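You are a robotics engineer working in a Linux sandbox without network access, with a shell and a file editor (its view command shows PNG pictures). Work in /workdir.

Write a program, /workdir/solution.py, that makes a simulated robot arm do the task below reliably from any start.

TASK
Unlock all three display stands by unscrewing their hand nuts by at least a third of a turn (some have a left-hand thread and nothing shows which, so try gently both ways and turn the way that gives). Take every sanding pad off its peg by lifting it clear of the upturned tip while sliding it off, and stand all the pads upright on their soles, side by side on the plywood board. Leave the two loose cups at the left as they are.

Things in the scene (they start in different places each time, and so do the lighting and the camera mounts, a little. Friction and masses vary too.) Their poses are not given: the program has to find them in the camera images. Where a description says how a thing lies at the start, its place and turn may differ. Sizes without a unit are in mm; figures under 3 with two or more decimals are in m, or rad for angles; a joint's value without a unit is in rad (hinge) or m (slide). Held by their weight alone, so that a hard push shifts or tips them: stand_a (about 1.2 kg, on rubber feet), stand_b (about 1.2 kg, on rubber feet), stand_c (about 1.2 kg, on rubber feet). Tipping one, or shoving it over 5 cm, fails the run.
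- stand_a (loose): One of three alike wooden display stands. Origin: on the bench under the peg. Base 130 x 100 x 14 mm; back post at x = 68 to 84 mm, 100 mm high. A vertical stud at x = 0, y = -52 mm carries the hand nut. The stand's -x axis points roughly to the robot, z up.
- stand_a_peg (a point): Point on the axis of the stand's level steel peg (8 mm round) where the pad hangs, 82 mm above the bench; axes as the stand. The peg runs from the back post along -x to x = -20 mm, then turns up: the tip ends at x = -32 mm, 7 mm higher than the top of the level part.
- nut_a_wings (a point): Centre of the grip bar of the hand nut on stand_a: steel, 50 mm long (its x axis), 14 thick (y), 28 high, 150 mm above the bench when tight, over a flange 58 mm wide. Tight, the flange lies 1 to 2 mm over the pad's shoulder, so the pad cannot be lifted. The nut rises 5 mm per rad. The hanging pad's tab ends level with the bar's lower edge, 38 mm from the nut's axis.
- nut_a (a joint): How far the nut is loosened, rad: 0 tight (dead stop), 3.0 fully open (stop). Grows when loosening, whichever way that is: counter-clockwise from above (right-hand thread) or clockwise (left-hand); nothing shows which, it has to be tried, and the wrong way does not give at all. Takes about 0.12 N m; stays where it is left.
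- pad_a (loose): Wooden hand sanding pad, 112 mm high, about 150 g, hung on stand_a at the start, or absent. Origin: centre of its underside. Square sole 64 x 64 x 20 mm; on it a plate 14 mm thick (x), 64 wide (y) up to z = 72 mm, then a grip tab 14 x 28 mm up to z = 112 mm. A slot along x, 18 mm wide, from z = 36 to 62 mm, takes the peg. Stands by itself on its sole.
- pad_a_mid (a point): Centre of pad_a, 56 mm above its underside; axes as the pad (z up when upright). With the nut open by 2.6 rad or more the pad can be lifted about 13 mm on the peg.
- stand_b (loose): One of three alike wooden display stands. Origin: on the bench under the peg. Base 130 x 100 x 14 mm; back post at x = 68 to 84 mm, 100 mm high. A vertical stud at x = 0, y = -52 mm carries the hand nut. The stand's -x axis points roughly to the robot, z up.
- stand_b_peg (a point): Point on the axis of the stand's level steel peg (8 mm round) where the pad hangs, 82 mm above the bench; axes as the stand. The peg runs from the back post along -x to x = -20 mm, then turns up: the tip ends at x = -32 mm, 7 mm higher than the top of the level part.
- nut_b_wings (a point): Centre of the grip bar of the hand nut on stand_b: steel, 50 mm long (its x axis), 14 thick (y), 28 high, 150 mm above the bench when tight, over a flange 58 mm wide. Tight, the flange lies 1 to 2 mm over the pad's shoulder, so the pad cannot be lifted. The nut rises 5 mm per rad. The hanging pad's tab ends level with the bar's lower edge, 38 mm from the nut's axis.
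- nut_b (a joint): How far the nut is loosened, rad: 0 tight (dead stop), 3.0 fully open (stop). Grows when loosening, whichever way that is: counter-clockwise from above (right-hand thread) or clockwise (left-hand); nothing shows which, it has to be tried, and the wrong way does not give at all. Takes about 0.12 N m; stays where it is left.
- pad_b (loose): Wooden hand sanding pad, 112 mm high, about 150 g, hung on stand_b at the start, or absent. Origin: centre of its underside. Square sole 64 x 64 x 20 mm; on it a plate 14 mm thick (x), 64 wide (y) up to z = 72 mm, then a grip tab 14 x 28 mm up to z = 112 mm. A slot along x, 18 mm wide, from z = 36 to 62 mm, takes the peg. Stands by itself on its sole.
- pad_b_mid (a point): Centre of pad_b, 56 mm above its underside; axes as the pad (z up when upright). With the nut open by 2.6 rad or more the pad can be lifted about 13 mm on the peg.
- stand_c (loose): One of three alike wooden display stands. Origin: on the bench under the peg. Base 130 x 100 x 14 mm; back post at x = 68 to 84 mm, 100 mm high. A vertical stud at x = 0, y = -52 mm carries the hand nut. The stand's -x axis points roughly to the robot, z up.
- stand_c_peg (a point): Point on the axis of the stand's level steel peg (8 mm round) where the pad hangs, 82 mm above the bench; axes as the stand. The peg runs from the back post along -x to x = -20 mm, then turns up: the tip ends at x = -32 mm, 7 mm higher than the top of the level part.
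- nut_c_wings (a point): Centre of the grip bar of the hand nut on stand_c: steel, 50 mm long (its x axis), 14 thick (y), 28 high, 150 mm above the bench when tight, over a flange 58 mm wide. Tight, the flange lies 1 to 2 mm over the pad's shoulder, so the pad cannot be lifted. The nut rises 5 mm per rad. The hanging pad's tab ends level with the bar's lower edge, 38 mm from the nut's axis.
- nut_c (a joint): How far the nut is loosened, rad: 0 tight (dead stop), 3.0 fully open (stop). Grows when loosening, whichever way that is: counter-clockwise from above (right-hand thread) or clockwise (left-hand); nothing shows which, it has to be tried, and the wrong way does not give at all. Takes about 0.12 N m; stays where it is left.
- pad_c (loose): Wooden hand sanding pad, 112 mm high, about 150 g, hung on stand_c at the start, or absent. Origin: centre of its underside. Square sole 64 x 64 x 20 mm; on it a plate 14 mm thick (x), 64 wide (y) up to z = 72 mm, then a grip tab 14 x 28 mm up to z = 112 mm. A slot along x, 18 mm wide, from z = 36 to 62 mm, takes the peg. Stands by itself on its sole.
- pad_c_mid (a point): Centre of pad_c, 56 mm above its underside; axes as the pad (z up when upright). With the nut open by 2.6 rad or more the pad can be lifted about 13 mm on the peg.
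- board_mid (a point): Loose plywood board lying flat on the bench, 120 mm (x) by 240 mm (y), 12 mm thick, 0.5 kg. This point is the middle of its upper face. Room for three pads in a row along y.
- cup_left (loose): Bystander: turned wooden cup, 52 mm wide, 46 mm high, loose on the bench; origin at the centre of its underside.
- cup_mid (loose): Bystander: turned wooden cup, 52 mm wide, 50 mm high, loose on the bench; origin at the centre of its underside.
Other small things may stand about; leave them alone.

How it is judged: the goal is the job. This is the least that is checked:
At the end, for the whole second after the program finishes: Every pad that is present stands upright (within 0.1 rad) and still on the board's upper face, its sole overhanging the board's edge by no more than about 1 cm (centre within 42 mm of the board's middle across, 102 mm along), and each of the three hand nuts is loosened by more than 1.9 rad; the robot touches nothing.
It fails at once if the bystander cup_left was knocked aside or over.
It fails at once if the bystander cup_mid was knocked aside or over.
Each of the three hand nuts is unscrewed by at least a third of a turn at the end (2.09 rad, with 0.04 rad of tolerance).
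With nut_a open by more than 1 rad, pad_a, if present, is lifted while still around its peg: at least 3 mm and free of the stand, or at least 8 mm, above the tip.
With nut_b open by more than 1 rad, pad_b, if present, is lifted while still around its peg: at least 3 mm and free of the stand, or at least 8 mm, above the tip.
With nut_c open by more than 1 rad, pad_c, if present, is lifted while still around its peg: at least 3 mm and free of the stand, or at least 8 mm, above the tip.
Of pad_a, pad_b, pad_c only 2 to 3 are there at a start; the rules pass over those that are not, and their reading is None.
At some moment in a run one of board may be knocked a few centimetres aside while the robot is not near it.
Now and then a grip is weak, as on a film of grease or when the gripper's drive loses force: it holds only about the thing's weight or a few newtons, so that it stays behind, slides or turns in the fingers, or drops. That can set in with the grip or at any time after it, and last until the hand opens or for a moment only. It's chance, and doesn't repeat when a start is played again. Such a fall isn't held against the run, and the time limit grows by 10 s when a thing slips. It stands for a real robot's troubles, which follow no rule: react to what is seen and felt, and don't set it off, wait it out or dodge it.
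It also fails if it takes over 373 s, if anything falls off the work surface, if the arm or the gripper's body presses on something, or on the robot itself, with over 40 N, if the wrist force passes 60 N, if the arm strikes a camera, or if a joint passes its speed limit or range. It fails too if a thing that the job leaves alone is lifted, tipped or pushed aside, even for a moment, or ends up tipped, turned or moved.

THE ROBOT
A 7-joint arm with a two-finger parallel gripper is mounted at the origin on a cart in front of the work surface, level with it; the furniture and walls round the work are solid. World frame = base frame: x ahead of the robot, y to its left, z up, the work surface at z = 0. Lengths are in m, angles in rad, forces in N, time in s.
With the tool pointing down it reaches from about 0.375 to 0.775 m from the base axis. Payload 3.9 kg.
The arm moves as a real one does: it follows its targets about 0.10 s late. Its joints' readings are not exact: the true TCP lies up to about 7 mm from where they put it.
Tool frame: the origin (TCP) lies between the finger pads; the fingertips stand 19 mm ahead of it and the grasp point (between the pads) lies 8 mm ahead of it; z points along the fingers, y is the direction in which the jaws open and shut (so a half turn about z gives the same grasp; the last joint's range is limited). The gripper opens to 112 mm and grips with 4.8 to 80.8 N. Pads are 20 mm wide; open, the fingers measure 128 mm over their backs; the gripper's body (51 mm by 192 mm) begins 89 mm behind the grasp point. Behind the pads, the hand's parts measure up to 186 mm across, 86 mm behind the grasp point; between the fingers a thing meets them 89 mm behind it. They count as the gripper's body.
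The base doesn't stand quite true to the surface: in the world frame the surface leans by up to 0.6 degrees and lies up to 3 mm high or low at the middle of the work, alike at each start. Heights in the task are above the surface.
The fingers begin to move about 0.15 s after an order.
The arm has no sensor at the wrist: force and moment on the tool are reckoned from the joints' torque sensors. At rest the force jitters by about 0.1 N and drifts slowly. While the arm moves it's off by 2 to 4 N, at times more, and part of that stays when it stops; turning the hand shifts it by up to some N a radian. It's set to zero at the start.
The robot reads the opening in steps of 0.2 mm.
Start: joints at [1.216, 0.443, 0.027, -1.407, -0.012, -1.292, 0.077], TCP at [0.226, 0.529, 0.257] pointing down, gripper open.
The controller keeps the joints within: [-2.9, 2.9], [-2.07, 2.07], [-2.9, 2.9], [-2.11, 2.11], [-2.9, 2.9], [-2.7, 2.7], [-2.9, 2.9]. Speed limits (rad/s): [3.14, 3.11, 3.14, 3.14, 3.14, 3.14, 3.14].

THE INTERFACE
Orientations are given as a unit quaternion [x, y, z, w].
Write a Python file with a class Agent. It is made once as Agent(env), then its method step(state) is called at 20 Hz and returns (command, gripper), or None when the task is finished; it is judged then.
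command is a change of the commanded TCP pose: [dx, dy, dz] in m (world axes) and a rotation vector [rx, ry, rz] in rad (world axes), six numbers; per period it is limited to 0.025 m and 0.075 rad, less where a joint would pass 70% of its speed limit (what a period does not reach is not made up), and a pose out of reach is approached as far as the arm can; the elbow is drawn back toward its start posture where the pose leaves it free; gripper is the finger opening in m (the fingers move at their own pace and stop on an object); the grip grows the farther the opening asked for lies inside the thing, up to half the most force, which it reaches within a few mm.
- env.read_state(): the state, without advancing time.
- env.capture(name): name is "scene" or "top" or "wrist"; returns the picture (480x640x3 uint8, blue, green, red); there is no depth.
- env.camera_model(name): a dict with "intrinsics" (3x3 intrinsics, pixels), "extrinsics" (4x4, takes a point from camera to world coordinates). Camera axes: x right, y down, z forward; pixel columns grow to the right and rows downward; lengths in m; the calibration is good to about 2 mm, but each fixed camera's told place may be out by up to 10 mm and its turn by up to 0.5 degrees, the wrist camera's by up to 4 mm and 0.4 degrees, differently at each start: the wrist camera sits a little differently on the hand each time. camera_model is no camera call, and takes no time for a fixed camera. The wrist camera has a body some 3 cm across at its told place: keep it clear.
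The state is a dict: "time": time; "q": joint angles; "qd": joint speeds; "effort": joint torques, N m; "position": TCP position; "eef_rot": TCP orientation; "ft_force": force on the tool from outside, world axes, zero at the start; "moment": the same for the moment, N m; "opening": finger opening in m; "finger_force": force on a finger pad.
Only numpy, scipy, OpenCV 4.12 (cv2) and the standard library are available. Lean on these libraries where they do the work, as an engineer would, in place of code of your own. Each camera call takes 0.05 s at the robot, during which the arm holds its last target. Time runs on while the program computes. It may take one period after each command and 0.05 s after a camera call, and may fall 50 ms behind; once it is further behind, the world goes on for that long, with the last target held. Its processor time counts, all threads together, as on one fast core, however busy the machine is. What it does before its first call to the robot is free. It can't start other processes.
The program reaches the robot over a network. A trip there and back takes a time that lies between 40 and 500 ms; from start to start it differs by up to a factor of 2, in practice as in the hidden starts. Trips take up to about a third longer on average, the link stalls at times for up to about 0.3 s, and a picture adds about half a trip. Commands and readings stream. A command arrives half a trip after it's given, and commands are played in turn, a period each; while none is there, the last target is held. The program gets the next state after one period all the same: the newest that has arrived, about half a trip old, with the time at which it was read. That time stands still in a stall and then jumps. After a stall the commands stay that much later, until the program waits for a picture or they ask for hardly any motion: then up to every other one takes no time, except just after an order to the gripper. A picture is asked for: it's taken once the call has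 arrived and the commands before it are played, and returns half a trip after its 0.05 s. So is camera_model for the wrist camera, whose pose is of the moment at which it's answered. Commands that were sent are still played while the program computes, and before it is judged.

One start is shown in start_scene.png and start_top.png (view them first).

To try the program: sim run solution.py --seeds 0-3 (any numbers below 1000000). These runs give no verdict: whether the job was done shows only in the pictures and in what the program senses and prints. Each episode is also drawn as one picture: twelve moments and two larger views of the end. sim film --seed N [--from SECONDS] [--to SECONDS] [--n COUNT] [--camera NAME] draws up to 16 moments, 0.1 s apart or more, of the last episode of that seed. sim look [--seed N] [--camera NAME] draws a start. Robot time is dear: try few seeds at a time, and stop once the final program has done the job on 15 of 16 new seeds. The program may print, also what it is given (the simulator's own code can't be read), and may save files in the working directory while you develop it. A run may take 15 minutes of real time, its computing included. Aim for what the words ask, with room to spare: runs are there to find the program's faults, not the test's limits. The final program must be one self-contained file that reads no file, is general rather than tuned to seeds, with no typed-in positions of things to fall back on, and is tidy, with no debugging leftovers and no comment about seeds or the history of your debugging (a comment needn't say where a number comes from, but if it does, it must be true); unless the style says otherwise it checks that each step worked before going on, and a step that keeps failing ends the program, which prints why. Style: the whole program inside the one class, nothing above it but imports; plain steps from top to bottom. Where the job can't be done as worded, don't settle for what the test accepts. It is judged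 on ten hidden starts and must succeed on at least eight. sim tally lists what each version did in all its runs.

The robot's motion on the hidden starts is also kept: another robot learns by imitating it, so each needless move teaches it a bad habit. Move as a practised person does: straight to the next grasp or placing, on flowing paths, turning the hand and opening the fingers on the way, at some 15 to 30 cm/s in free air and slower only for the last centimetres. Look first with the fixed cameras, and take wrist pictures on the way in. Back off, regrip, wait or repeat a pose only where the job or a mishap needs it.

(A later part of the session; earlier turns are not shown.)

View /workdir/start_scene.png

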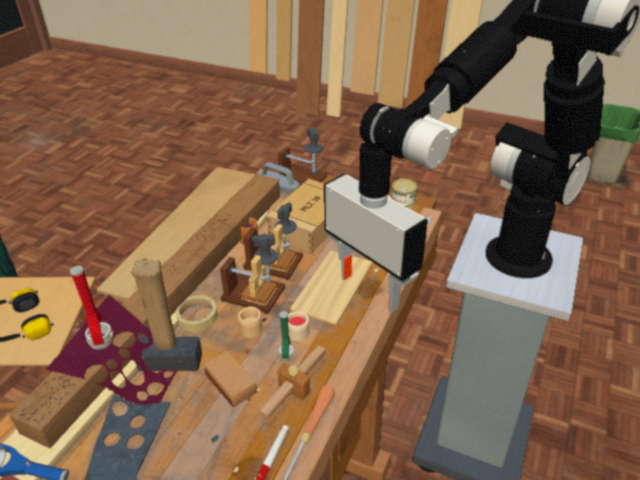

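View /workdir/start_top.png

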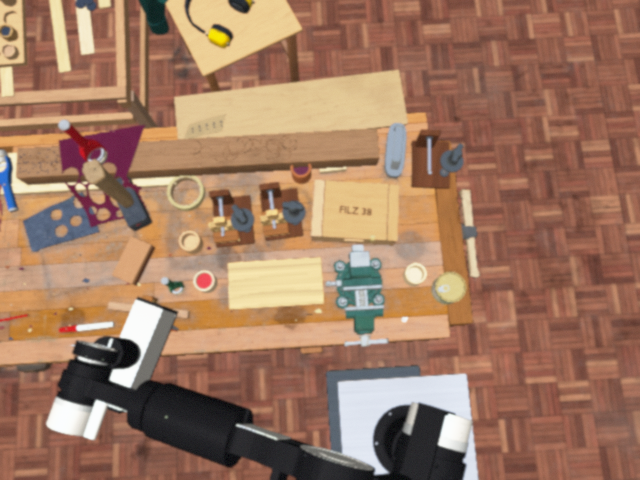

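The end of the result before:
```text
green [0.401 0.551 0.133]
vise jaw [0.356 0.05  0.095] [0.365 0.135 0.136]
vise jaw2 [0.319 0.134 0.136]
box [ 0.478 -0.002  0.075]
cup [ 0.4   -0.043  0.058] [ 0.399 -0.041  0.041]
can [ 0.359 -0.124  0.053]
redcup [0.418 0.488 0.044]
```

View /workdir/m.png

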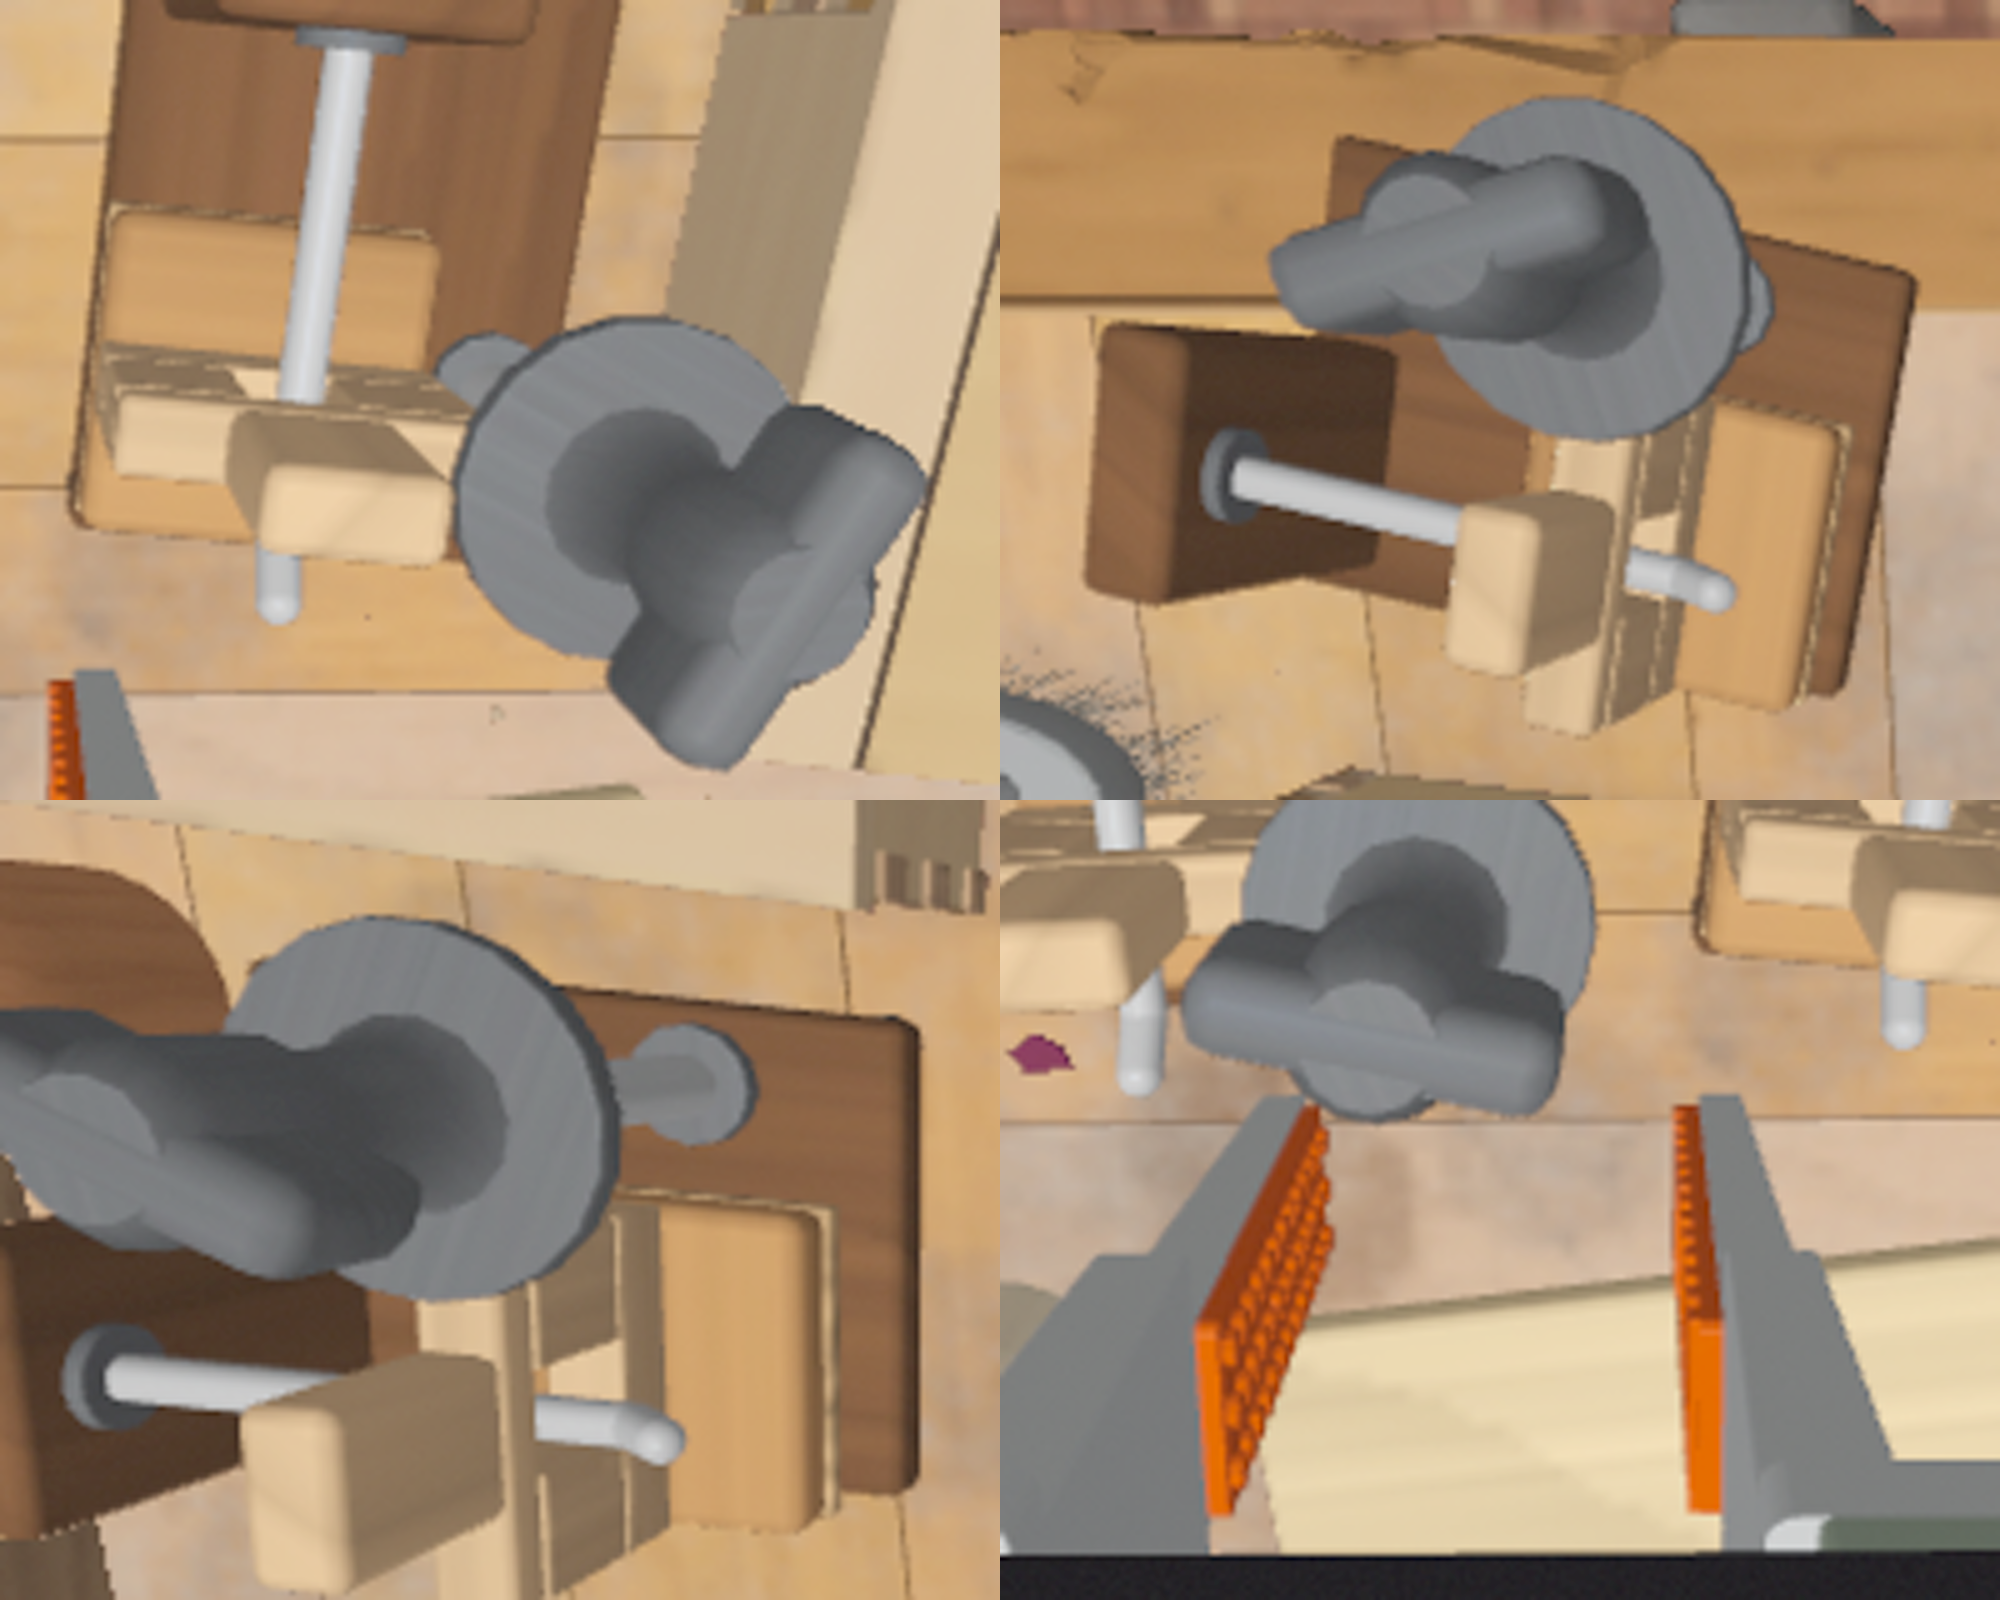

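```bash
cd /workdir; cat > v.py <<'E'
import itertools,cv2,numpy as np,pickle
from scipy.spatial.transform import Rotation as R
from scipy.optimize import least_squares
np.set_printoptions(precision=2,suppress=True,linewidth=200)
def box(lo,hi,r=0):
    lo,hi=np.array(lo,float),np.array(hi,float)
    sg=np.array(list(itertools.product((-1,1),repeat=3)))
    d=np.array(list(itertools.product((0,1),repeat=3)))[1:];d=d/np.linalg.norm(d,axis=1)[:,None]
    return ((lo+hi)/2+sg[:,None]*((hi-lo)/2-r+r*d)).reshape(-1,3)/1000
def cyl(r,a,b):
    t=np.arange(32)*np.pi/16
    return np.array([[r*np.cos(u),r*np.sin(u),z] for z in (a,b) for u in t])/1000
def pose(p,rv=(0,0,0)):
    T=np.eye(4);T[:3,:3]=R.from_rotvec(rv).as_matrix();T[:3,3]=p;return T
def tf(T,P):return P@T[:3,:3].T+T[:3,3]
def proj(K,P):return P[:,:2]/P[:,2:]*K[0,0]+K[:2,2]
FE={'steel':(1,0,-1),'dark':(0,-1,0),'orange':(0,-1,1)}
def edges(im,K,parts,w):
    lab=np.full(im.shape[:2],255,np.uint8);H=[]
    for i,(k,P) in enumerate(parts):
        uv=proj(K,P);h=cv2.convexHull(uv.astype('f4'),returnPoints=False)[:,0];H.append((uv,h))
        cv2.fillConvexPoly(lab,np.round(uv[h]*16).astype('i4'),i,shift=4)
    lab[360:]=254
    kinds=np.array([k for k,_ in parts]+['']*(256-len(parts)));kinds[254]='hand'
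    out=[]
    for i,((k,P),(uv,h)) in enumerate(zip(parts,H)):
        if k not in FE: continue
        h2=np.roll(h,-1);e=uv[h2]-uv[h];L=np.linalg.norm(e,axis=1);c=np.r_[0,np.cumsum(L)];s=np.arange(0,c[-1],2.5);j=np.searchsorted(c,s,'right')-1;f=(s-c[j])/L[j]
        q=uv[h[j]]+e[j]*f[:,None];n=np.c_[e[j,1],-e[j,0]]/L[j,None]
        def at(I,o,m): 
            g=(q[:,None]+n[:,None]*np.array(o)[None,:,None]).astype('f4');return cv2.remap(I,g,None,m,borderValue=254)
        l=at(lab,[-1.5,2,4],0);ok=(l[:,0]==i)&np.all((kinds[l[:,1:]]!=k)&((kinds[l[:,1:]]!='hand')|(k=='orange'))&((l[:,1:]<i)|(l[:,1:]==255)),1)
        o=np.arange(-w-.5,w+.6,.5);pr=at(im.astype('f4')@np.array(FE[k],'f4'),o,1);g=pr[:,2:]-pr[:,:-2];o=o[1:-1]
        b=g.argmax(1);ok&=g.max(1)>12;W=np.clip(g,0,None)*(abs(o-o[b,None])<=1.01);t=(W*o).sum(1)/(W.sum(1)+1e-6)
        out.append((i,h[j][ok],h2[j][ok],f[ok,None],n[ok],(q+n*t[:,None])[ok]))
    return out,H
def res(K,parts,E):
    return np.concatenate([((proj(K,parts[i][1][a]*(1-f)+parts[i][1][b]*f)-m)*n).sum(1) for i,a,b,f,n,m in E])
def draw(im,E,H,f=4):
    I=cv2.resize(im,None,fx=f,fy=f,interpolation=cv2.INTER_CUBIC)
    for uv,h in H: cv2.polylines(I,[np.round((uv[h]+.5)*f-.5).astype('i4')],True,(0,255,0),1)
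    for e in E:
        for m in e[5]: cv2.circle(I,tuple(np.round((m+.5)*f-.5).astype(int).tolist()),2,(255,0,0),-1)
    return I
E
cat > t3.py <<'E'
from v import *
l,p=pickle.load(open('d/p1.pkl','rb'))
D0=dict(bx0=-44,bx1=86,by0=-68,by1=32,py=22,fz0=97.5,fz1=101,fr=29,hr=11,br=5,bl=25,bt=7,hz=164)
def model(D,a):
    N=pose([0,-.052,0],[0,0,a]);Pd=pose([0,0,.024])
    return [('dark',box([D['bx0'],D['by0'],1],[D['bx1'],D['by1'],14],3)),('stud',tf(N,cyl(11,14,18))),('stud',tf(N,cyl(5,14,98))),('pad',tf(Pd,box([-32,-32,0],[32,32,20],2))),
     ('steel',cyl(4,-20,66)[:,[2,0,1]]+[0,0,.082]),('dark',box([68,-D['py'],10],[84,D['py'],100],3)),('pad',tf(Pd,box([-7,-32,20],[7,32,72],2))),
     ('steel',tf(N,cyl(D['fr'],D['fz0'],D['fz1']))),('pad',tf(Pd,box([-7,-14,72],[7,14,112],2))),('steel',tf(N,cyl(D['hr'],100,D['hz']))),('steel',tf(N,box([-D['bl'],-D['bt'],136],[D['bl'],D['bt'],164],D['br'])))]
S=[[.553,.408,0,0,0,.05,1.33],[.573,.275,0,0,0,-.1,-.5],[.529,-.078,0,0,0,-.25,.5]]
V=[(1,0),(2,0),(2,1),(3,1),(4,2),(7,2),(9,1)]
def tool(st):
    T=np.eye(4);T[:3,:3]=R.from_quat(st['eef_rot']).as_matrix();T[:3,3]=st['position'];return T
def parts(x,vi):
    i,s=V[vi];D=dict(zip(D0,x[27:27+len(D0)]*1000));z=x[s*7:s*7+7];C=p[i][2]['extrinsics']@pose(x[21:24],x[24:27]);Ci=np.linalg.inv(C)
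    T=Ci@pose(z[:3]+x[-21:].reshape(-1,3)[vi],z[3:6]);o=p[i][3]['opening']*500;G=Ci@tool(p[i][3])
    return [(k,tf(T,P)) for k,P in model(D,z[6])]+[('hand',tf(G,np.r_[box([-11,o-1,-20],[11,o+9,20]),box([-15,o,-50],[15,o+28,-40])]*[1,sg,1])) for sg in(1,-1)]
x0=np.r_[np.ravel(S),np.zeros(6),np.array(list(D0.values()))/1000,np.zeros(21)];x=x0.copy()
for it,w in enumerate([12,10,8,5,4,3,2,2]):
    EH=[edges(p[i][1],p[i][2]['intrinsics'],parts(x,k),w) for k,(i,s) in enumerate(V)]
    W=np.r_[[1,1,1,50,50,1,1]*3,[200]*3,[150]*3,np.full(len(D0),3000 if it<2 else 500),np.full(21,3000)]
    f=lambda x:np.concatenate([res(p[i][2]['intrinsics'],parts(x,k),EH[k][0]) for k,(i,s) in enumerate(V)]+[(x-x0)*W/3]*9)
    r=least_squares(f,x,loss='cauchy',f_scale=w/4,max_nfev=6,x_scale='jac');x=r.x;print(w,np.median(abs(r.fun[:-9*len(x)])))
print(x[:21].reshape(3,7)*1000,x[21:27]*1000,dict(zip(D0,(x[27:]*1000).round(1).tolist())),x[-21:].reshape(-1,3)*1000,sep='\n')
O=[]
for k,(i,s) in enumerate(V[:6]):
    I=draw(p[i][1],*EH[k]);c=(np.vstack([u for u,h in EH[k][1][:6]]).mean(0)*4).astype(int);O.append(cv2.getRectSubPix(I,(680,800),(int(c[0]),int(c[1])+50)))
cv2.imwrite('m.png',np.vstack([np.hstack(O[:3]),np.hstack(O[3:])]))
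# finger pads
F0=np.array([-10,10,0,3,-19,18.]);F=F0.copy()
def fp(F,i):
    C=p[i][2]['extrinsics']@pose(x[21:24],x[24:27]);G=np.linalg.inv(C)@tool(p[i][3]);o=p[i][3]['opening']*500
    return [('orange',tf(G,box([F[0],o+F[2],F[4]],[F[1],o+F[3],F[5]])*[1,sg,1]+[0,F[6]/1000,0])) for sg in(1,-1)]
O=[]
for i in (0,1,2):
    O.append(draw(p[i][1],*edges(p[i][1],p[i][2]['intrinsics'],fp(np.r_[F,0],i),3),f=6)[260*6:370*6,130*6:440*6])
cv2.imwrite('m2.png',np.vstack(O))
E
python3 t3.py
```

View /workdir/m.png

View /workdir/m2.png

```text
12 3.2949903829044964
10 2.483274525037835
8 1.64208636174572
5 1.2879395491725933
4 0.9107671760423521
3 0.650324794270427
2 0.5524335137136903
2 0.3407054680760835
[[ 557.84  406.31  -11.4    23.07  -17.66   -4.51 1810.31]
 [ 574.31  273.24    3.36 -110.78  -55.02  -92.   -263.49]
 [ 534.34  -78.63   21.12  -17.19  -36.8  -228.19  480.27]]
[ 2.39 -0.25  0.67  3.52 -5.34 -9.38]
{'bx0': -45.2, 'bx1': 89.6, 'by0': -67.0, 'by1': 30.5, 'py': 23.9, 'fz0': 78.1, 'fz1': 101.8, 'fr': 30.4, 'hr': 10.6, 'br': 4.9, 'bl': 24.3, 'bt': 8.7, 'hz': 160.6}
[[ 0.05 -0.07 -0.01]
 [-0.06  0.05  0.01]
 [ 0.    0.04  0.02]
 [-0.03  0.05  0.01]
 [ 0.   -0.08  0.01]
 [-0.02  0.03  0.  ]
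 [ 0.02 -0.09 -0.02]]
```

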